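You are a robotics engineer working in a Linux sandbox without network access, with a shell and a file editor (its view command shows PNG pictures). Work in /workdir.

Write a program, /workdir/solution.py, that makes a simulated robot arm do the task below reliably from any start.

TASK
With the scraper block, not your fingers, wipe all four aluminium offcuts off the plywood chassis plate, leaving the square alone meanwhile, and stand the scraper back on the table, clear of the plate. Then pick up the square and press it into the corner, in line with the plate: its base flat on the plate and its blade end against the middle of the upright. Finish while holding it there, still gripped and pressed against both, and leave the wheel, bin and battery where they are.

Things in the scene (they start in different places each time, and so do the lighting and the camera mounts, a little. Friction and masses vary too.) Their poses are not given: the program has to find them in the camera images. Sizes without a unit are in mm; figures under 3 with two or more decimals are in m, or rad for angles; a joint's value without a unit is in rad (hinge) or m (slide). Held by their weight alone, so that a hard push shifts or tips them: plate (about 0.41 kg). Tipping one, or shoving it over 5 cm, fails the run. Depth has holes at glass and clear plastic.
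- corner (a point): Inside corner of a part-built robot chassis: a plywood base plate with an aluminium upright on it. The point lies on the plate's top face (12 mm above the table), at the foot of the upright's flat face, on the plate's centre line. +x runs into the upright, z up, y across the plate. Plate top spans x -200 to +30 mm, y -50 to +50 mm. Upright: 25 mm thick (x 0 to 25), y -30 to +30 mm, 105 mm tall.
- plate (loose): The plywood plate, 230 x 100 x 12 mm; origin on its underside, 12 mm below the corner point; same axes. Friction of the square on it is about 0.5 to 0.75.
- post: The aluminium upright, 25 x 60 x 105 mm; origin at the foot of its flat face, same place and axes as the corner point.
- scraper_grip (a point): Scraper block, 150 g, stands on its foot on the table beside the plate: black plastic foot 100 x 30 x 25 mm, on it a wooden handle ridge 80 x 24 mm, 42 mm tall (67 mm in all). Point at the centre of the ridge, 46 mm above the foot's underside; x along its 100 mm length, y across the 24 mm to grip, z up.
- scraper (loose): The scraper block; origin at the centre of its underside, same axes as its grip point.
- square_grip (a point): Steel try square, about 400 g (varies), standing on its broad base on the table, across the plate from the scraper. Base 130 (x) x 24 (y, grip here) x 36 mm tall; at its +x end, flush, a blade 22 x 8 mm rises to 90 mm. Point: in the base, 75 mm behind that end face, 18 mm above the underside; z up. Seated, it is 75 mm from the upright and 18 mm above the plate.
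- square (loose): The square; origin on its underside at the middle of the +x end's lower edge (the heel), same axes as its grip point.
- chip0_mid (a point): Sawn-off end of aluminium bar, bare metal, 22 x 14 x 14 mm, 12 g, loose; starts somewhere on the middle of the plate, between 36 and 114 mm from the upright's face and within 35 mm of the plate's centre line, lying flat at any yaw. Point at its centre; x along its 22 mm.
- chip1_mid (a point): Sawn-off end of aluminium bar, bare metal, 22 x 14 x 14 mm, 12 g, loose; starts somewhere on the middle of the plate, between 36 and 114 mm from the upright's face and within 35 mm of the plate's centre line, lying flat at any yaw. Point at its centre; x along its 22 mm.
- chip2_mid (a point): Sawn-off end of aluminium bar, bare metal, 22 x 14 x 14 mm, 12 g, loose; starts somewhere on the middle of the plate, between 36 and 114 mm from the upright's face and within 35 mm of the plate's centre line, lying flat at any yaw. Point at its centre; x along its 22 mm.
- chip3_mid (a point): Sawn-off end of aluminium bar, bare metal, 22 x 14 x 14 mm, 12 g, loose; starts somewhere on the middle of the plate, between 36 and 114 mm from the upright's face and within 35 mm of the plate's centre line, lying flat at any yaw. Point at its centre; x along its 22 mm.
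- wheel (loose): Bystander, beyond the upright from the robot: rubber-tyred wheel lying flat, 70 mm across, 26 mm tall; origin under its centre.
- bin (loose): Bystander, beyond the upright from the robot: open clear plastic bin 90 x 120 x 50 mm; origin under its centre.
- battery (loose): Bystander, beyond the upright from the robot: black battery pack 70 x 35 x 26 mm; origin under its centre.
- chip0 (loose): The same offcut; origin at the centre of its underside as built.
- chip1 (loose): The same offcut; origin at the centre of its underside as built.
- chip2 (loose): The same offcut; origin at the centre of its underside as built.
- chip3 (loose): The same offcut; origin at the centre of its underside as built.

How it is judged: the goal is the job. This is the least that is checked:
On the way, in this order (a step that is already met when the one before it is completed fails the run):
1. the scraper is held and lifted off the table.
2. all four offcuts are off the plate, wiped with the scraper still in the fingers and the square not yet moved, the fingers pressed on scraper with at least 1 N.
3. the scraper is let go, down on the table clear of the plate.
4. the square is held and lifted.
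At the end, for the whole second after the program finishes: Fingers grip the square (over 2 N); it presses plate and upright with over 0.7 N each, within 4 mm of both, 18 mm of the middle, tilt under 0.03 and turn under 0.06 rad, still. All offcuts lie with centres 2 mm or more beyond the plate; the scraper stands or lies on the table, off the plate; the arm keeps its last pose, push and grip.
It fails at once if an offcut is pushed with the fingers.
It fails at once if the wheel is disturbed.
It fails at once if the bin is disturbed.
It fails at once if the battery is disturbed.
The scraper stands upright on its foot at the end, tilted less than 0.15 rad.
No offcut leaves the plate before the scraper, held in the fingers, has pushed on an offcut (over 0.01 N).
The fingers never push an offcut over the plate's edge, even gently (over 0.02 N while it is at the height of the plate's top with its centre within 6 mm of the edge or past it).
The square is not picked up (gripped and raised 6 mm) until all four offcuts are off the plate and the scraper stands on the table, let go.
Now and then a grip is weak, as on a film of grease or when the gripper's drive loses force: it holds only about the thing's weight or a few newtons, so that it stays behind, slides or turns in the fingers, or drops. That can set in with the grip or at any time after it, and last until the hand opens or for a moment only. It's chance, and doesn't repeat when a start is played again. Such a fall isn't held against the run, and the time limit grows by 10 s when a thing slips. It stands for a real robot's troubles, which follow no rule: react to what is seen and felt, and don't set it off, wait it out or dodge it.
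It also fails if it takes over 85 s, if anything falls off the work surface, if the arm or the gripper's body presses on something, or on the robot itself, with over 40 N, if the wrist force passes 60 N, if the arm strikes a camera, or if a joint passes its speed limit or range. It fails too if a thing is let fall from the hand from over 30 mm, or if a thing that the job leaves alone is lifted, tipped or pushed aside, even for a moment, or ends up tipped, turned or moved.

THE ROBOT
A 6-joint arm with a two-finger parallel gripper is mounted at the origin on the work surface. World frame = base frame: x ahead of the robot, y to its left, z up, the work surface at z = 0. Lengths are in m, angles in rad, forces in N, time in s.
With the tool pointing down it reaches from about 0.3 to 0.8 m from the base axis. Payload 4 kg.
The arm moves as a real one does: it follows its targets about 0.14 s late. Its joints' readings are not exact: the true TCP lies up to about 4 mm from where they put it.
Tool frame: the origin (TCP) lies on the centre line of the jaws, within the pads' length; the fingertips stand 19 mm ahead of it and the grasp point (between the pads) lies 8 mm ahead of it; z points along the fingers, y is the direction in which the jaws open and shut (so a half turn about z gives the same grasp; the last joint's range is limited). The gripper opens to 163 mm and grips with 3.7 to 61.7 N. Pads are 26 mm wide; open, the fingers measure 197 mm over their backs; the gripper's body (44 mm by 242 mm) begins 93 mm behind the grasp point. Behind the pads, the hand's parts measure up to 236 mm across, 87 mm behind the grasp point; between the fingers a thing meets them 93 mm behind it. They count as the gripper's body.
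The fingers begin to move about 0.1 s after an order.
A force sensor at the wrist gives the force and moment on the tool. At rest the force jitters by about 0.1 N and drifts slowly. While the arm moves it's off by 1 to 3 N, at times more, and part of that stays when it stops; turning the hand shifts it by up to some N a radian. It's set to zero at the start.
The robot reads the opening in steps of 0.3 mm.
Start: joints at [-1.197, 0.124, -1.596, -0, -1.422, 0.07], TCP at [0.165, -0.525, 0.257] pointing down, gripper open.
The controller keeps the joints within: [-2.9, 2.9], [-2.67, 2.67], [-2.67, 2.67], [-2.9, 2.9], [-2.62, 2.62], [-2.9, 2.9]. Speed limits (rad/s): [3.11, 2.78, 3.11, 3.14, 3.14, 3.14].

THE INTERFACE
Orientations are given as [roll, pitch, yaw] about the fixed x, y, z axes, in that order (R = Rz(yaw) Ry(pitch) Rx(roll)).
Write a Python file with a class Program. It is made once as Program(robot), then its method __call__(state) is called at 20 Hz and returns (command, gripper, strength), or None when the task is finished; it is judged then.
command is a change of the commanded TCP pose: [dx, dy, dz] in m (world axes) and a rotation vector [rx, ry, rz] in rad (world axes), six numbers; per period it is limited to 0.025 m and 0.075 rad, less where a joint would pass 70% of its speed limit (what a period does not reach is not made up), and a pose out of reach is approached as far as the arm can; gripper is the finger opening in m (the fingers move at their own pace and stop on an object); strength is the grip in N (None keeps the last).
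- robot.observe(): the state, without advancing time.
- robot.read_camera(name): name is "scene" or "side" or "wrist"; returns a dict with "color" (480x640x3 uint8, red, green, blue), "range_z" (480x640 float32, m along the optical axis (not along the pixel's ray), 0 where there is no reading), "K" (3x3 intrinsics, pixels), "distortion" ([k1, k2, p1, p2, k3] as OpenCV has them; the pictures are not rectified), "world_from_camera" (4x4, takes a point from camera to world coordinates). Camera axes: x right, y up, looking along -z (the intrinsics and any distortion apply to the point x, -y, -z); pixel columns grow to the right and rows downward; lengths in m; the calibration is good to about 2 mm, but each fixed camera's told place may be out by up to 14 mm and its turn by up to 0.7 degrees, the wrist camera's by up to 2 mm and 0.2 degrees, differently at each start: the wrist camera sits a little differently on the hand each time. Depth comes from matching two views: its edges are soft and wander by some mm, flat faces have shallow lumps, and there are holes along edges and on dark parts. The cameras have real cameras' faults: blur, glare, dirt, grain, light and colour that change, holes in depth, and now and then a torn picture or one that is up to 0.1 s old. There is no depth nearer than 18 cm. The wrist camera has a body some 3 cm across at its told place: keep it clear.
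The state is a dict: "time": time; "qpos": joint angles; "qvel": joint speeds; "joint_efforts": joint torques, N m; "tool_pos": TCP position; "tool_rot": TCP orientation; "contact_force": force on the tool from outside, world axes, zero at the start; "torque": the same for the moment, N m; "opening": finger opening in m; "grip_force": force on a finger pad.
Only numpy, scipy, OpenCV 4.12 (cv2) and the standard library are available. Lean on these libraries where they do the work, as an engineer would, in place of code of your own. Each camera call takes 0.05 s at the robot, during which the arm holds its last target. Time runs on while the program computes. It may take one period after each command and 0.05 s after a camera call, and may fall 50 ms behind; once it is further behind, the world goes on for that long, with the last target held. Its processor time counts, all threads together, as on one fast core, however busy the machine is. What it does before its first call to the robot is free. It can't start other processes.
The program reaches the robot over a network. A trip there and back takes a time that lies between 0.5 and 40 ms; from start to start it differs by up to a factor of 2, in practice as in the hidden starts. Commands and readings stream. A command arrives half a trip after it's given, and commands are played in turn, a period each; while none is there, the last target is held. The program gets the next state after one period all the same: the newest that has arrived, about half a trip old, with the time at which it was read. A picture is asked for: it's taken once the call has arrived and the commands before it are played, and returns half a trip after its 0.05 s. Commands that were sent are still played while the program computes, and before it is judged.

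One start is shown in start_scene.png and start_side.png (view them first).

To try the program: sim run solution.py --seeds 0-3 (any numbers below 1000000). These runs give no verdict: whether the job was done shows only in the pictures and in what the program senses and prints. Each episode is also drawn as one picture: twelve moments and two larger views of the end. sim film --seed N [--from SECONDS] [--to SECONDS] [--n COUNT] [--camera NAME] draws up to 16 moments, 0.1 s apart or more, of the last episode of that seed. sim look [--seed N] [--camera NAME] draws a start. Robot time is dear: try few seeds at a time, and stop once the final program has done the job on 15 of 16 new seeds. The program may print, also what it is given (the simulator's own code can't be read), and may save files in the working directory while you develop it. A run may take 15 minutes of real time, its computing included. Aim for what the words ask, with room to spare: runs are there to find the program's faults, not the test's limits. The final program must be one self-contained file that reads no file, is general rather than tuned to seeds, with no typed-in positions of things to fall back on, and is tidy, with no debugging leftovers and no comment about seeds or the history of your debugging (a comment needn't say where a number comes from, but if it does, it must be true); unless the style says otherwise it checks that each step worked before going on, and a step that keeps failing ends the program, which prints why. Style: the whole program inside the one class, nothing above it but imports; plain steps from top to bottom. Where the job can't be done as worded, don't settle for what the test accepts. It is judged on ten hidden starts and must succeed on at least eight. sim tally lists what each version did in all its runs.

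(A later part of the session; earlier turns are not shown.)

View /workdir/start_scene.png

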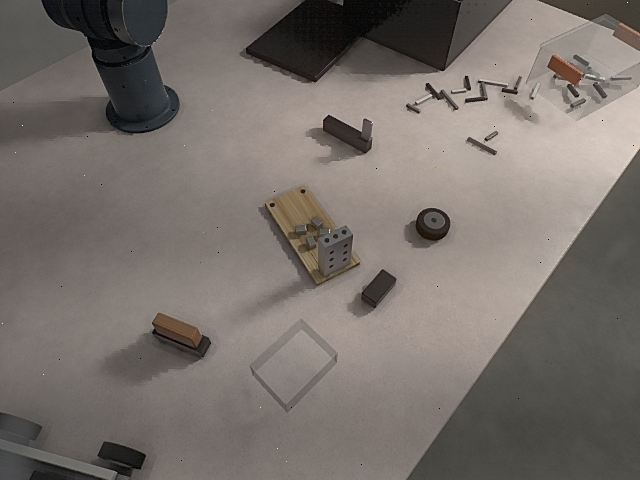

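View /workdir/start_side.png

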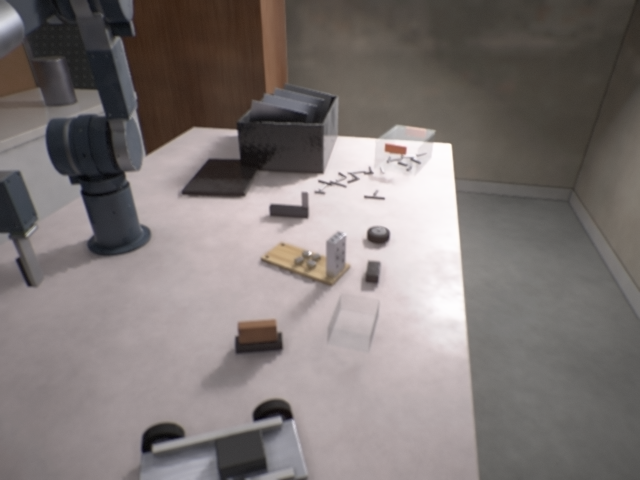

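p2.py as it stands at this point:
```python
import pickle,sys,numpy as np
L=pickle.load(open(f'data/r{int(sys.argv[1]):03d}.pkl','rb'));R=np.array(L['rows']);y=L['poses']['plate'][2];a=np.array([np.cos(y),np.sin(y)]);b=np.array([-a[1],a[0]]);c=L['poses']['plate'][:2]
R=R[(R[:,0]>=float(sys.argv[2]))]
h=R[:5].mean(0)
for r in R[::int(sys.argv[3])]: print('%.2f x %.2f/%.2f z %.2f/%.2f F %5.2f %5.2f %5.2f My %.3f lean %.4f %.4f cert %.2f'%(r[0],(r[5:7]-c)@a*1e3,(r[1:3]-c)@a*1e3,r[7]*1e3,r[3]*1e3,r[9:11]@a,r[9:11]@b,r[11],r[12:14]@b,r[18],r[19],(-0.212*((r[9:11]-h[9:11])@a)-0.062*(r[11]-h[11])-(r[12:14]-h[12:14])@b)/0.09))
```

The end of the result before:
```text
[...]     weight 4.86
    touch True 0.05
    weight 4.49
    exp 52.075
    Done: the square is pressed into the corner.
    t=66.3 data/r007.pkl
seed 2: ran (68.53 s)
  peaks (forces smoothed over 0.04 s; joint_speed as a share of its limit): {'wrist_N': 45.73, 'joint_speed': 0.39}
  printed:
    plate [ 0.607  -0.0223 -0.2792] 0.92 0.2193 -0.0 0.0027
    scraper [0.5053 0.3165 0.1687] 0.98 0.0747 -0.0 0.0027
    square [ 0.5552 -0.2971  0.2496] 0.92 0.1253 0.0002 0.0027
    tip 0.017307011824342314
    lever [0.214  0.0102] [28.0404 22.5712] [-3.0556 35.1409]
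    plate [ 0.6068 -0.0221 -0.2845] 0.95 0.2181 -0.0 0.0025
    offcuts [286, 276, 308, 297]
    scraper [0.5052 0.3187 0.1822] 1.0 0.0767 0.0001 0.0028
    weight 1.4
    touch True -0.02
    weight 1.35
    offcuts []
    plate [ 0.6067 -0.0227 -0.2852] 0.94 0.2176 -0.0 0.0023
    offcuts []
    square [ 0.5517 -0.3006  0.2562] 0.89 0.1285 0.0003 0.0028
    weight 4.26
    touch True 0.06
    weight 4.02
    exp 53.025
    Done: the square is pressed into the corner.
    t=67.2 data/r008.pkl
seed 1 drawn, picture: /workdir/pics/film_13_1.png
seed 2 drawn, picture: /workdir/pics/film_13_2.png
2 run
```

```bash
cd /workdir; python3 p2.py 7 52.0 4; echo; python3 p2.py 8 52.9 4; python3 - <<'E'
import pickle,numpy as np
np.set_printoptions(precision=3,suppress=True)
for n in (7,8):
    R=np.array(pickle.load(open(f'data/r{n:03d}.pkl','rb'))['rows']);R=R[(R[:,0]>3)&(R[:,0]<10)&(R[:,11]>5)]
    print(R[::4][:,[0,9,10,11,12,13,14]])
E
```

```text
52.02 x -70.00/-69.54 z 41.12/42.22 F -0.01  0.81 -4.27 My 0.009 lean -0.0040 -0.0051 cert 0.48
52.23 x -69.40/-69.81 z 41.12/41.55 F  0.25  0.63 -4.20 My 0.014 lean -0.0040 -0.0041 cert -0.24
52.42 x -68.80/-70.18 z 41.12/40.70 F  0.58  0.81 -4.42 My 0.003 lean -0.0040 -0.0027 cert -0.73
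52.62 x -68.20/-70.47 z 41.12/39.94 F -0.11  0.71 -4.45 My 0.027 lean -0.0040 -0.0014 cert 0.65
52.83 x -67.60/-68.42 z 41.12/40.95 F  0.63  1.22 -4.41 My 0.000 lean -0.0040 -0.0041 cert -0.82
53.02 x -67.00/-67.27 z 41.12/41.27 F  0.14  0.99 -4.45 My 0.025 lean -0.0040 -0.0053 cert 0.08
53.23 x -66.40/-66.90 z 41.12/41.33 F  0.51  0.81 -4.18 My 0.007 lean -0.0040 -0.0045 cert -0.77
53.42 x -65.80/-66.37 z 41.12/41.39 F  0.32  1.01 -4.11 My 0.010 lean -0.0040 -0.0043 cert -0.40
53.62 x -65.20/-65.84 z 41.12/41.40 F  0.33  0.93 -4.48 My 0.007 lean -0.0040 -0.0041 cert -0.15
53.83 x -64.60/-65.28 z 41.12/41.41 F  0.17  1.11 -4.34 My -0.010 lean -0.0040 -0.0041 cert 0.32
54.02 x -64.00/-64.71 z 41.12/41.41 F  0.16  0.73 -4.34 My 0.011 lean -0.0040 -0.0041 cert 0.11
54.23 x -63.40/-64.09 z 41.12/41.40 F  0.29  1.10 -4.24 My 0.019 lean -0.0040 -0.0040 cert -0.36
54.42 x -62.80/-63.39 z 41.12/41.40 F  0.13  0.75 -4.13 My -0.002 lean -0.0040 -0.0040 cert 0.17
54.62 x -62.20/-62.78 z 41.12/41.40 F  0.42  0.55 -4.81 My 0.015 lean -0.0040 -0.0040 cert -0.22
54.83 x -61.60/-62.35 z 41.12/41.37 F -0.68  0.43 -4.43 My 0.201 lean -0.0040 -0.0035 cert 0.06
55.02 x -61.30/-61.87 z 40.82/41.24 F -0.75  0.94 -3.81 My 0.256 lean -0.0040 -0.0034 cert -0.82
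55.23 x -61.00/-61.54 z 40.52/41.06 F -0.98  0.84 -4.57 My 0.266 lean -0.0040 -0.0033 cert 0.12
55.42 x -60.70/-61.33 z 40.22/40.77 F -0.71  0.89 -3.95 My 0.259 lean -0.0040 -0.0030 cert -0.85
55.62 x -60.40/-61.12 z 39.92/40.48 F -0.87  1.01 -4.01 My 0.270 lean -0.0040 -0.0027 cert -0.55
55.83 x -60.10/-60.84 z 39.62/40.18 F -0.46  0.81 -4.26 My 0.274 lean -0.0040 -0.0026 cert -1.40
56.02 x -59.80/-60.24 z 39.32/39.89 F -1.15  0.95 -4.21 My 0.255 lean -0.0040 -0.0035 cert 0.39
56.23 x -59.50/-59.85 z 39.02/39.59 F -0.67  0.85 -4.12 My 0.262 lean -0.0040 -0.0038 cert -0.87
56.42 x -59.43/-59.53 z 38.95/39.42 F -1.40  1.02 -1.87 My 0.521 lean -0.0040 -0.0039 cert -3.57
56.62 x -59.43/-59.46 z 38.95/39.41 F -1.55  1.02 -1.18 My 0.565 lean -0.0040 -0.0039 cert -4.18
56.83 x -59.43/-59.36 z 38.95/39.39 F -1.45  1.34 -1.31 My 0.616 lean -0.0040 -0.0042 cert -4.91
57.02 x -59.43/-59.35 z 38.95/39.40 F -1.50  1.17 -1.42 My 0.617 lean -0.0040 -0.0042 cert -4.72
57.23 x -59.43/-59.34 z 38.95/39.36 F -1.86  1.30  1.25 My 0.766 lean -0.0040 -0.0042 cert -7.38
57.42 x -59.43/-59.33 z 38.95/39.37 F -1.82  1.22  1.32 My 0.756 lean -0.0040 -0.0042 cert -7.40
57.62 x -59.43/-59.34 z 38.95/39.37 F -1.97  1.42  1.47 My 0.754 lean -0.0040 -0.0042 cert -7.13
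57.83 x -59.42/-59.33 z 38.94/39.35 F -2.15  2.15  1.30 My 0.804 lean -0.0039 -0.0042 cert -7.15
58.02 x -59.41/-59.34 z 38.91/39.33 F -2.75  2.43  3.76 My 0.937 lean -0.0035 -0.0041 cert -8.90
58.23 x -59.40/-59.30 z 38.95/39.33 F -3.02  2.48  6.86 My 1.013 lean -0.0031 -0.0040 cert -11.23
58.42 x -59.39/-59.17 z 39.02/39.33 F -4.24  1.89  6.50 My 1.198 lean -0.0027 -0.0041 cert -10.18
58.62 x -59.38/-59.02 z 39.07/39.33 F -3.67  2.77  5.74 My 1.133 lean -0.0023 -0.0042 cert -10.26
58.83 x -59.37/-58.86 z 39.11/39.34 F -3.91  1.69  5.30 My 1.182 lean -0.0019 -0.0043 cert -9.95
59.02 x -59.36/-58.76 z 39.12/39.35 F -1.14  2.15  2.21 My 0.607 lean -0.0015 -0.0039 cert -7.95
59.23 x -59.35/-58.78 z 39.08/39.35 F  0.73  1.26 -0.05 My 0.122 lean -0.0011 -0.0032 cert -5.42
59.42 x -59.34/-58.97 z 39.00/39.34 F  1.57  1.29 -0.69 My -0.088 lean -0.0007 -0.0022 cert -4.62
59.62 x -59.33/-59.11 z 38.92/39.35 F  1.64  0.88 -0.29 My -0.180 lean -0.0003 -0.0014 cert -4.04
59.83 x -59.32/-59.12 z 38.85/39.36 F  1.54  0.06  0.03 My -0.198 lean 0.0001 -0.0008 cert -3.82
60.02 x -59.31/-59.14 z 38.80/39.33 F  1.40 -0.12  1.26 My -0.225 lean 0.0005 -0.0003 cert -4.03
60.23 x -59.30/-59.13 z 38.77/39.34 F  1.05 -0.50  2.57 My -0.208 lean 0.0009 0.0001 cert -4.30
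60.42 x -59.29/-59.13 z 38.77/39.32 F  1.04 -0.27  3.94 My -0.186 lean 0.0013 0.0005 cert -5.48
60.62 x -59.28/-59.12 z 38.80/39.32 F  0.77 -0.43  5.11 My -0.205 lean 0.0017 0.0009 cert -5.43
60.83 x -59.27/-59.13 z 38.83/39.31 F  0.64 -0.51  5.08 My -0.242 lean 0.0021 0.0013 cert -4.70
61.02 x -59.26/-59.11 z 38.87/39.32 F  0.83 -0.56  5.02 My -0.267 lean 0.0025 0.0016 cert -4.82
61.23 x -59.25/-59.12 z 38.91/39.31 F  0.89 -0.14  5.04 My -0.329 lean 0.0029 0.0021 cert -4.30
61.42 x -59.24/-59.12 z 38.94/39.32 F  0.92 -0.92  5.17 My -0.366 lean 0.0033 0.0026 cert -4.03
61.62 x -59.23/-59.11 z 38.97/39.33 F  1.24 -1.19  4.99 My -0.455 lean 0.0037 0.0030 cert -3.68
61.83 x -59.22/-59.12 z 39.00/39.31 F  1.47 -0.88  4.53 My -0.563 lean 0.0041 0.0034 cert -2.71
62.02 x -59.21/-59.11 z 39.03/39.33 F  2.14 -0.57  4.43 My -0.694 lean 0.0045 0.0038 cert -2.76
62.23 x -59.20/-59.19 z 39.05/39.34 F  1.68 -1.23  4.55 My -0.646 lean 0.0049 0.0044 cert -2.30
62.42 x -59.19/-59.20 z 39.07/39.33 F  1.78 -1.21  4.37 My -0.688 lean 0.0053 0.0049 cert -1.93
62.62 x -59.18/-59.19 z 39.09/39.35 F  1.56 -0.74  4.06 My -0.724 lean 0.0057 0.0053 cert -0.81
62.83 x -59.17/-59.20 z 39.10/39.35 F  2.08  0.33  3.89 My -0.810 lean 0.0061 0.0057 cert -0.96
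63.02 x -59.16/-59.16 z 39.11/39.39 F  2.29  0.06  3.79 My -0.819 lean 0.0065 0.0060 cert -1.28
63.23 x -59.15/-59.15 z 39.11/39.40 F  2.10 -0.00  3.56 My -0.816 lean 0.0069 0.0065 cert -0.71
63.42 x -59.14/-59.16 z 39.12/39.40 F  2.17 -0.12  3.77 My -0.808 lean 0.0073 0.0070 cert -1.10
63.62 x -59.13/-59.14 z 39.12/39.43 F  2.00  0.13  3.84 My -0.808 lean 0.0077 0.0073 cert -0.74
63.83 x -59.12/-59.14 z 39.13/39.43 F  2.24  0.24  4.13 My -0.809 lean 0.0081 0.0077 cert -1.51
64.03 x -59.11/-59.12 z 39.15/39.46 F  2.28  0.31  4.25 My -0.808 lean 0.0085 0.0081 cert -1.69
64.22 x -59.10/-59.12 z 39.17/39.46 F  2.22  1.00  4.28 My -0.874 lean 0.0089 0.0085 cert -0.85
64.42 x -59.09/-59.10 z 39.19/39.48 F  2.03  1.53  4.59 My -0.866 lean 0.0093 0.0089 cert -0.69
64.62 x -59.08/-59.10 z 39.21/39.50 F  2.13  1.69  4.39 My -0.883 lean 0.0097 0.0093 cert -0.61
64.83 x -59.07/-59.09 z 39.23/39.52 F  2.12  1.30  4.62 My -0.865 lean 0.0100 0.0098 cert -0.94
65.03 x -59.07/-59.09 z 39.23/39.53 F  1.87  1.36  4.87 My -0.844 lean 0.0100 0.0100 cert -0.75
65.22 x -59.07/-59.08 z 39.23/39.54 F  2.08  1.41  4.71 My -0.848 lean 0.0100 0.0100 cert -1.10
65.42 x -59.07/-59.08 z 39.23/39.54 F  1.92  1.40  4.74 My -0.850 lean 0.0100 0.0100 cert -0.72
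65.62 x -59.07/-59.09 z 39.23/39.53 F  2.11  1.41  4.87 My -0.849 lean 0.0100 0.0101 cert -1.27
65.83 x -59.07/-59.08 z 39.23/39.53 F  1.90  1.23  4.60 My -0.839 lean 0.0100 0.0100 cert -0.69
66.03 x -59.07/-59.08 z 39.23/39.53 F  2.06  1.23  4.81 My -0.844 lean 0.0100 0.0100 cert -1.16
66.22 x -59.07/-59.10 z 39.23/39.52 F  2.15  1.16  4.76 My -0.838 lean 0.0100 0.0101 cert -1.42

52.92 x -70.00/-69.35 z 41.71/42.85 F  0.03  0.19 -4.10 My 0.024 lean -0.0040 -0.0054 cert 0.06
53.12 x -69.55/-69.74 z 41.71/42.15 F  0.12 -0.11 -4.32 My 0.015 lean -0.0040 -0.0042 cert 0.09
53.33 x -68.95/-70.04 z 41.71/41.48 F -0.26  0.08 -3.60 My 0.011 lean -0.0040 -0.0030 cert 0.53
53.52 x -68.35/-70.41 z 41.71/40.67 F -0.23  0.20 -4.54 My 0.023 lean -0.0040 -0.0016 cert 0.98
53.73 x -67.75/-68.89 z 41.71/41.33 F  0.41  0.36 -4.38 My 0.026 lean -0.0040 -0.0034 cert -0.67
53.92 x -67.15/-67.56 z 41.71/41.87 F -0.05  0.32 -3.89 My 0.012 lean -0.0040 -0.0049 cert 0.23
54.12 x -66.55/-66.90 z 41.71/41.92 F -0.11  0.09 -4.01 My 0.011 lean -0.0040 -0.0051 cert 0.46
54.33 x -65.95/-66.54 z 41.71/41.98 F -0.09  0.01 -4.19 My 0.006 lean -0.0040 -0.0044 cert 0.59
54.52 x -65.35/-66.07 z 41.71/41.99 F -0.45  0.37 -4.09 My 0.023 lean -0.0040 -0.0042 cert 1.19
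54.73 x -64.75/-65.55 z 41.71/42.00 F -0.23  0.03 -4.33 My 0.024 lean -0.0040 -0.0041 cert 0.83
54.92 x -64.15/-64.81 z 41.71/42.00 F -0.38 -0.04 -4.33 My 0.013 lean -0.0040 -0.0040 cert 1.28
55.12 x -63.55/-64.11 z 41.71/42.01 F -0.40  0.08 -4.13 My 0.021 lean -0.0040 -0.0040 cert 1.10
55.33 x -62.95/-63.49 z 41.71/42.00 F -0.25  0.12 -3.89 My 0.013 lean -0.0040 -0.0040 cert 0.70
55.52 x -62.35/-62.89 z 41.71/42.00 F -0.21  0.34 -4.36 My 0.015 lean -0.0040 -0.0040 cert 0.89
55.73 x -61.75/-62.30 z 41.71/42.00 F -0.42  0.06 -4.25 My 0.005 lean -0.0040 -0.0040 cert 1.42
55.92 x -61.38/-62.04 z 41.48/41.86 F -1.71  0.44 -3.94 My 0.291 lean -0.0040 -0.0032 cert 1.06
56.12 x -61.08/-61.62 z 41.18/41.70 F -1.45  0.00 -3.72 My 0.297 lean -0.0040 -0.0032 cert 0.24
56.33 x -60.78/-61.41 z 40.88/41.44 F -1.54  0.13 -4.10 My 0.290 lean -0.0040 -0.0029 cert 0.80
56.52 x -60.48/-61.22 z 40.58/41.15 F -1.52  0.36 -4.00 My 0.287 lean -0.0040 -0.0025 cert 0.72
56.73 x -60.18/-60.79 z 40.28/40.85 F -1.67 -0.04 -3.81 My 0.288 lean -0.0040 -0.0029 cert 0.91
56.92 x -59.88/-60.28 z 39.98/40.55 F -1.30  0.07 -3.92 My 0.286 lean -0.0040 -0.0036 cert 0.13
57.12 x -59.58/-59.91 z 39.68/40.25 F -1.32  0.06 -4.04 My 0.307 lean -0.0040 -0.0038 cert 0.03
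57.33 x -59.50/-59.58 z 39.61/40.10 F -2.10 -0.05 -1.52 My 0.584 lean -0.0040 -0.0038 cert -2.94
57.52 x -59.50/-59.52 z 39.61/40.06 F -2.62 -0.09 -0.72 My 0.690 lean -0.0040 -0.0038 cert -3.43
57.73 x -59.50/-59.43 z 39.61/40.07 F -2.51 -0.39 -0.67 My 0.691 lean -0.0040 -0.0041 cert -3.73
57.92 x -59.50/-59.39 z 39.61/40.06 F -2.46 -0.71 -0.86 My 0.671 lean -0.0040 -0.0042 cert -3.51
58.12 x -59.50/-59.35 z 39.61/40.01 F -1.93 -0.01  0.91 My 0.635 lean -0.0040 -0.0043 cert -5.58
58.33 x -59.50/-59.33 z 39.61/40.03 F -1.98 -0.21  0.76 My 0.638 lean -0.0040 -0.0043 cert -5.39
58.52 x -59.50/-59.34 z 39.61/40.01 F -2.05 -0.28  1.02 My 0.620 lean -0.0040 -0.0043 cert -5.21
58.73 x -59.50/-59.34 z 39.59/40.02 F -1.89 -0.37  0.83 My 0.615 lean -0.0039 -0.0043 cert -5.41
58.92 x -59.49/-59.34 z 39.54/40.01 F -1.99 -0.06  1.14 My 0.605 lean -0.0035 -0.0043 cert -5.27
59.12 x -59.48/-59.30 z 39.53/39.93 F -4.17  1.22  5.37 My 1.218 lean -0.0031 -0.0042 cert -9.85
59.33 x -59.47/-59.23 z 39.59/39.92 F -5.05 -0.72  7.36 My 1.433 lean -0.0027 -0.0041 cert -11.55
59.52 x -59.46/-59.04 z 39.64/39.91 F -4.87  0.54  6.11 My 1.304 lean -0.0023 -0.0043 cert -9.67
59.73 x -59.45/-58.90 z 39.68/39.90 F -4.55  0.57  5.36 My 1.284 lean -0.0019 -0.0043 cert -9.68
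59.92 x -59.44/-58.72 z 39.71/39.91 F -4.23  0.35  5.03 My 1.285 lean -0.0015 -0.0044 cert -10.21
60.12 x -59.43/-58.66 z 39.71/39.92 F -2.51  1.47  2.06 My 0.843 lean -0.0011 -0.0040 cert -7.31
60.33 x -59.42/-58.67 z 39.66/39.99 F -0.47  1.39  0.11 My 0.269 lean -0.0007 -0.0033 cert -4.40
60.52 x -59.41/-58.88 z 39.57/39.95 F  0.33  0.84 -0.81 My 0.064 lean -0.0003 -0.0020 cert -3.37
60.73 x -59.40/-58.98 z 39.48/39.95 F  0.92  0.62 -0.77 My -0.024 lean 0.0001 -0.0013 cert -3.81
60.92 x -59.39/-59.15 z 39.41/39.92 F  0.84 -0.98  0.68 My -0.054 lean 0.0005 -0.0004 cert -4.29
61.12 x -59.38/-59.18 z 39.36/39.92 F  0.41 -1.89  2.24 My -0.013 lean 0.0009 0.0001 cert -4.81
61.33 x -59.37/-59.22 z 39.35/39.89 F -0.15 -2.07  4.40 My 0.039 lean 0.0013 0.0006 cert -5.55
61.52 x -59.36/-59.22 z 39.38/39.89 F -0.51 -1.97  5.40 My 0.086 lean 0.0017 0.0011 cert -5.90
61.73 x -59.35/-59.21 z 39.41/39.88 F -0.42 -1.79  4.98 My 0.063 lean 0.0021 0.0015 cert -5.58
61.92 x -59.34/-59.21 z 39.44/39.89 F -0.60 -2.03  4.87 My 0.036 lean 0.0025 0.0019 cert -4.77
62.12 x -59.33/-59.19 z 39.46/39.89 F -0.53 -2.20  4.88 My -0.009 lean 0.0029 0.0023 cert -4.45
62.33 x -59.32/-59.20 z 39.49/39.88 F -0.71 -2.11  4.92 My -0.035 lean 0.0033 0.0027 cert -3.78
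62.52 x -59.31/-59.18 z 39.51/39.89 F -0.39 -1.93  5.06 My -0.083 lean 0.0037 0.0031 cert -4.08
62.73 x -59.30/-59.19 z 39.54/39.88 F -0.32 -2.10  4.77 My -0.135 lean 0.0041 0.0035 cert -3.47
62.92 x -59.29/-59.18 z 39.56/39.88 F  0.06 -2.01  4.71 My -0.223 lean 0.0045 0.0039 cert -3.34
63.12 x -59.28/-59.18 z 39.58/39.89 F  0.07 -2.29  4.88 My -0.306 lean 0.0049 0.0043 cert -2.57
63.33 x -59.27/-59.18 z 39.60/39.89 F  0.25 -1.74  4.04 My -0.383 lean 0.0053 0.0047 cert -1.56
63.52 x -59.26/-59.16 z 39.60/39.90 F  0.48 -1.69  3.98 My -0.456 lean 0.0057 0.0051 cert -1.25
63.73 x -59.25/-59.17 z 39.61/39.90 F  0.86 -1.35  3.80 My -0.527 lean 0.0061 0.0055 cert -1.24
63.92 x -59.24/-59.17 z 39.60/39.91 F  1.07 -1.26  3.39 My -0.586 lean 0.0065 0.0059 cert -0.79
64.12 x -59.23/-59.16 z 39.60/39.92 F  1.09 -1.27  3.54 My -0.624 lean 0.0069 0.0063 cert -0.51
64.33 x -59.22/-59.17 z 39.59/39.92 F  1.24 -0.84  3.19 My -0.663 lean 0.0073 0.0068 cert -0.20
64.53 x -59.21/-59.15 z 39.59/39.93 F  1.09 -1.06  3.80 My -0.667 lean 0.0077 0.0072 cert -0.22
64.72 x -59.20/-59.14 z 39.59/39.93 F  1.28 -0.98  3.75 My -0.684 lean 0.0081 0.0076 cert -0.43
64.92 x -59.19/-59.13 z 39.60/39.95 F  1.24 -0.58  4.42 My -0.687 lean 0.0085 0.0080 cert -0.77
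65.12 x -59.18/-59.13 z 39.61/39.95 F  1.16 -0.63  4.46 My -0.701 lean 0.0089 0.0084 cert -0.44
65.33 x -59.17/-59.12 z 39.63/39.96 F  0.96 -0.79  4.69 My -0.723 lean 0.0093 0.0088 cert 0.11
65.53 x -59.16/-59.10 z 39.66/39.98 F  0.98 -0.41  4.84 My -0.727 lean 0.0097 0.0092 cert -0.00
65.72 x -59.15/-59.11 z 39.67/39.99 F  1.12 -0.44  4.97 My -0.748 lean 0.0100 0.0096 cert -0.18
65.92 x -59.15/-59.09 z 39.67/40.00 F  1.01 -0.42  4.96 My -0.751 lean 0.0100 0.0099 cert 0.11
66.12 x -59.15/-59.09 z 39.67/40.00 F  1.08 -0.43  5.10 My -0.749 lean 0.0100 0.0099 cert -0.17
66.33 x -59.15/-59.11 z 39.67/39.99 F  1.13 -0.32  5.10 My -0.745 lean 0.0100 0.0099 cert -0.34
66.53 x -59.15/-59.11 z 39.67/40.00 F  0.88 -0.34  5.15 My -0.745 lean 0.0100 0.0099 cert 0.23
66.72 x -59.15/-59.10 z 39.67/40.01 F  1.33 -0.24  4.97 My -0.752 lean 0.0100 0.0099 cert -0.64
66.92 x -59.15/-59.09 z 39.67/40.02 F  1.13 -0.42  4.89 My -0.748 lean 0.0100 0.0099 cert -0.16
67.12 x -59.15/-59.10 z 39.67/40.00 F  1.08 -0.28  5.27 My -0.767 lean 0.0100 0.0099 cert -0.10
[[  6.058  -3.129  -0.046  13.644   0.028   0.64    0.042]
 [  6.258  -3.337  -5.55   22.519  -1.156   0.648   0.075]
 [  6.458  -5.648 -11.251  31.29   -2.239   1.101   0.074]
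 [  6.658  -4.866 -17.303  38.361  -3.433   0.994   0.058]
 [  6.858  -3.702 -23.185  38.535  -4.791   0.79    0.043]
 [  7.058  -2.952 -29.656  40.059  -6.107   0.62    0.034]
 [  7.258  -2.951 -31.392  41.122  -6.459   0.612   0.013]
 [  7.458  -2.321 -31.676  41.053  -6.494   0.52   -0.001]
 [  7.658  -2.635 -29.408  39.999  -6.023   0.445  -0.044]
 [  7.858  -6.148 -16.109  38.902  -3.186   1.321  -0.044]
 [  8.058  -6.381  -9.94   38.43   -1.953   1.305  -0.053]
 [  8.258  -5.419  -8.651  34.101  -1.615   1.149  -0.057]
 [  8.458  -5.993  -8.397  34.588  -1.586   1.26   -0.024]
 [  8.658  -5.964 -11.797  35.435  -2.3     1.226   0.001]
 [  8.858  -2.237 -24.255  36.257  -4.937   0.426   0.025]
 [  9.058  -2.504 -29.784  37.48   -6.127   0.496   0.039]]
[[  6.3    -2.021  -2.989  12.664  -0.51    0.436   0.019]
 [  6.5    -2.503  -8.623  16.84   -1.629   0.453   0.022]
 [  6.7    -4.189 -14.79   24.919  -2.891   0.862   0.047]
 [  6.9    -2.937 -19.628  30.402  -3.885   0.576   0.01 ]
 [  7.1    -2.203 -25.121  31.608  -5.062   0.396   0.003]
 [  7.3    -1.594 -30.627  32.961  -6.247   0.293  -0.019]
 [  7.5    -1.933 -30.864  33.598  -6.27    0.324  -0.013]
 [  7.7    -1.191 -30.561  32.817  -6.287   0.187  -0.03 ]
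 [  7.9    -1.425 -28.733  31.798  -5.848   0.126  -0.071]
 [  8.1    -3.891 -17.82   31.829  -3.478   0.784  -0.087]
 [  8.3    -4.911 -11.468  32.917  -2.171   0.963  -0.093]
 [  8.5    -4.625 -11.275  33.058  -2.115   0.925  -0.079]
 [  8.7    -5.229 -11.384  33.792  -2.082   1.053  -0.075]
 [  8.9    -4.927 -14.592  34.398  -2.815   1.013  -0.029]
 [  9.1    -2.312 -24.86   35.161  -4.981   0.428  -0.014]
 [  9.3    -1.592 -30.809  33.665  -6.223   0.285  -0.01 ]]
```

```bash
cd /workdir; cat > exp.py <<'E'
Dev=Program
class Program(Dev):
    def job(self):
        self.target = np.r_[self.state["tool_pos"], self.state["tool_rot"][2],0]
        yield from self.survey()
        yield from self.use("square", self.seat_square)
    def seat_square(self):
        yield from self.move(self.here(), self.grip_height + 0.003, 0.03)
        h = yield from self.weigh();m=np.array(self.state['torque'])
        yaw = self.target[3]
        ahead = np.array([np.cos(yaw), np.sin(yaw), 0.0]);up=np.array([0,0,1.]);b=np.cross(up,ahead)
        yield from self.creep(-up, 0.006, 0.002, lambda: self.force(1)[2]-h[2]>1)
        for n,d,fz in [(30,0,6),(100,0.0002,6),(40,0.0002,14),(40,0.0002,4),(100,-0.0004,5),(40,-0.0004,12)]:
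          for i in range(n):
            f=self.force(2)-h
            dz=np.clip((f[2]-fz)*8e-6,-8e-5,8e-5);dx=np.clip((f@ahead+1)*1.5e-5,-8e-5,8e-5)
            yield from self.step(ahead*(0.025*d+dx)+up*(0.03*d+dz),0,d)
            if i%6==0:
                My=(self.state['torque']-m)@b;f=self.force(2)-h
                print('%.4f %.4f z %.2f x %.2f Fx %.2f Fz %.2f Mgrip %.3f cop %.0f'%(self.target[4],self.state['tool_rot'][1],self.height()*1e3,self.state['tool_pos']@ahead*1e3,f@ahead,f[2],My+0.2*f@ahead,-(My+0.22*f@ahead)/f[2]*1e3))
E
cat solution.py devtail.py exp.py > dev.py; sim run dev.py --seeds 2
```

```text
seed 2: ran (38.97 s)
  peaks (forces smoothed over 0.04 s; joint_speed as a share of its limit): {'wrist_N': 11.93, 'joint_speed': 0.4}
  printed:
    plate [ 0.607  -0.0223 -0.2792] 0.92 0.2193 -0.0 0.0027
    scraper [0.5053 0.3165 0.1687] 0.98 0.0747 -0.0 0.0027
    square [ 0.5552 -0.2971  0.2496] 0.92 0.1253 0.0002 0.0027
    square [ 0.5514 -0.301   0.2567] 0.94 0.1208 0.0003 0.0025
    At 6.8 s the square needs a new grip: the grip is weak.
    plate [ 0.6069 -0.0222 -0.2839] 0.96 0.2191 0.0 0.0024
    offcuts [287, 275, 297, 312]
    square [ 0.5529 -0.3017  0.2601] 0.9 0.1252 0.0003 0.0027
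    weight 4.0
    0.0000 0.0001 z 25.00 x 391.69 Fx -0.79 Fz 4.16 Mgrip -0.026 cop 10
    0.0000 -0.0001 z 25.00 x 391.77 Fx -1.62 Fz 8.92 Mgrip 0.017 cop 2
    0.0000 -0.0001 z 25.00 x 391.77 Fx -1.50 Fz 8.98 Mgrip 0.023 cop 1
    0.0000 -0.0001 z 25.00 x 391.77 Fx -1.64 Fz 9.14 Mgrip 0.006 cop 3
    0.0000 -0.0001 z 25.00 x 391.76 Fx -1.52 Fz 8.93 Mgrip 0.027 cop 0
    0.0002 -0.0002 z 25.00 x 391.75 Fx 0.61 Fz 7.80 Mgrip -0.035 cop 3
    0.0014 -0.0001 z 25.01 x 391.75 Fx 0.72 Fz 7.27 Mgrip -0.002 cop -2
    0.0026 0.0003 z 25.01 x 391.62 Fx 0.99 Fz 5.71 Mgrip -0.011 cop -2
    0.0038 0.0035 z 24.99 x 390.94 Fx 1.08 Fz 7.41 Mgrip -0.232 cop 28
    0.0050 0.0053 z 25.13 x 391.35 Fx -1.17 Fz 5.09 Mgrip -0.289 cop 61
    0.0062 0.0061 z 25.25 x 392.08 Fx -0.55 Fz 2.91 Mgrip -0.162 cop 59
    0.0074 0.0071 z 25.31 x 392.30 Fx -0.81 Fz 2.70 Mgrip -0.207 cop 83
    0.0086 0.0080 z 25.33 x 392.47 Fx -0.74 Fz 3.41 Mgrip -0.232 cop 72
    0.0098 0.0091 z 25.34 x 392.55 Fx -0.87 Fz 4.44 Mgrip -0.286 cop 68
    0.0110 0.0104 z 25.33 x 392.58 Fx -1.19 Fz 6.17 Mgrip -0.382 cop 66
    0.0122 0.0115 z 25.37 x 392.61 Fx -1.43 Fz 7.41 Mgrip -0.442 cop 64
    0.0134 0.0127 z 25.41 x 392.63 Fx -1.17 Fz 7.74 Mgrip -0.473 cop 64
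    0.0146 0.0138 z 25.49 x 392.67 Fx -0.68 Fz 7.43 Mgrip -0.484 cop 67
    0.0158 0.0151 z 25.56 x 392.69 Fx -0.38 Fz 7.24 Mgrip -0.491 cop 69
    0.0170 0.0164 z 25.65 x 392.73 Fx 0.11 Fz 7.01 Mgrip -0.399 cop 57
    0.0182 0.0177 z 25.74 x 392.78 Fx -0.39 Fz 6.93 Mgrip -0.445 cop 65
    0.0194 0.0190 z 25.81 x 392.81 Fx -0.86 Fz 7.12 Mgrip -0.449 cop 65
    0.0202 0.0198 z 25.87 x 392.84 Fx -1.18 Fz 7.17 Mgrip -0.446 cop 66
    0.0214 0.0211 z 25.84 x 392.86 Fx -2.45 Fz 9.23 Mgrip -0.581 cop 68
    0.0226 0.0221 z 25.81 x 392.85 Fx -2.59 Fz 11.18 Mgrip -0.645 cop 62
    0.0238 0.0231 z 25.83 x 392.87 Fx -2.57 Fz 11.98 Mgrip -0.743 cop 66
    0.0250 0.0241 z 25.86 x 392.89 Fx -2.29 Fz 12.66 Mgrip -0.770 cop 64
    0.0262 0.0251 z 25.90 x 392.91 Fx -2.00 Fz 12.93 Mgrip -0.773 cop 63
    0.0274 0.0261 z 25.94 x 392.92 Fx -1.78 Fz 13.26 Mgrip -0.774 cop 61
    0.0282 0.0268 z 25.98 x 392.95 Fx -1.51 Fz 13.50 Mgrip -0.753 cop 58
    0.0294 0.0278 z 26.14 x 393.00 Fx -0.77 Fz 11.21 Mgrip -0.714 cop 65
    0.0306 0.0290 z 26.31 x 393.05 Fx 0.04 Fz 9.01 Mgrip -0.587 cop 65
    0.0318 0.0305 z 26.41 x 393.03 Fx 1.61 Fz 8.06 Mgrip -0.542 cop 63
    0.0330 0.0323 z 26.56 x 392.93 Fx 1.36 Fz 7.42 Mgrip -0.562 cop 72
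    0.0342 0.0339 z 26.70 x 392.99 Fx 0.92 Fz 6.90 Mgrip -0.504 cop 70
    0.0354 0.0354 z 26.83 x 393.06 Fx 0.05 Fz 6.20 Mgrip -0.411 cop 66
    0.0356 0.0363 z 26.90 x 393.11 Fx -0.85 Fz 6.02 Mgrip -0.425 cop 73
    0.0332 0.0364 z 26.91 x 393.15 Fx -0.97 Fz 5.84 Mgrip -0.402 cop 72
    0.0308 0.0344 z 26.83 x 393.75 Fx -1.31 Fz 5.62 Mgrip -0.336 cop 64
    0.0284 0.0301 z 26.75 x 394.22 Fx -0.13 Fz 1.85 Mgrip -0.214 cop 117
    0.0260 0.0274 z 26.60 x 393.44 Fx 0.14 Fz 1.29 Mgrip -0.144 cop 110
    0.0236 0.0249 z 26.46 x 393.31 Fx -0.16 Fz 1.38 Mgrip -0.126 cop 94
    0.0212 0.0223 z 26.26 x 393.35 Fx -0.59 Fz 1.75 Mgrip -0.176 cop 107
    0.0188 0.0198 z 26.09 x 393.39 Fx -0.82 Fz 2.44 Mgrip -0.216 cop 95
    0.0164 0.0174 z 25.91 x 393.36 Fx -1.04 Fz 3.16 Mgrip -0.252 cop 86
    0.0140 0.0150 z 25.73 x 393.27 Fx -1.06 Fz 3.77 Mgrip -0.245 cop 71
    0.0116 0.0125 z 25.57 x 393.23 Fx -1.16 Fz 4.02 Mgrip -0.300 cop 80
    0.0092 0.0101 z 25.44 x 393.15 Fx -0.82 Fz 3.96 Mgrip -0.281 cop 75
    0.0068 0.0078 z 25.29 x 393.11 Fx -0.41 Fz 3.65 Mgrip -0.217 cop 62
    0.0044 0.0054 z 25.17 x 393.07 Fx -0.56 Fz 3.67 Mgrip -0.251 cop 71
    0.0020 0.0031 z 25.02 x 393.00 Fx -0.83 Fz 3.99 Mgrip -0.237 cop 63
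    -0.0004 0.0008 z 25.01 x 392.98 Fx -0.83 Fz 5.60 Mgrip -0.051 cop 12
    -0.0028 -0.0017 z 25.02 x 392.97 Fx -0.86 Fz 7.33 Mgrip 0.142 cop -17
    -0.0044 -0.0033 z 25.00 x 392.94 Fx -0.47 Fz 8.13 Mgrip 0.322 cop -38
    -0.0068 -0.0056 z 25.01 x 392.92 Fx -0.50 Fz 10.77 Mgrip 0.545 cop -50
    -0.0092 -0.0078 z 25.02 x 392.90 Fx -0.73 Fz 12.25 Mgrip 0.688 cop -55
    -0.0116 -0.0101 z 25.08 x 392.86 Fx -0.84 Fz 13.49 Mgrip 0.813 cop -59
    -0.0140 -0.0125 z 25.17 x 392.82 Fx -0.74 Fz 14.09 Mgrip 0.918 cop -64
    -0.0164 -0.0148 z 25.26 x 392.77 Fx -0.84 Fz 14.86 Mgrip 0.975 cop -64
    -0.0188 -0.0172 z 25.38 x 392.72 Fx -1.02 Fz 15.43 Mgrip 0.998 cop -63
    Done: the square is pressed into the corner.
    t=37.7 data/r009.pkl
seed 2 drawn, picture: /workdir/pics/film_14_2.png
1 run
```

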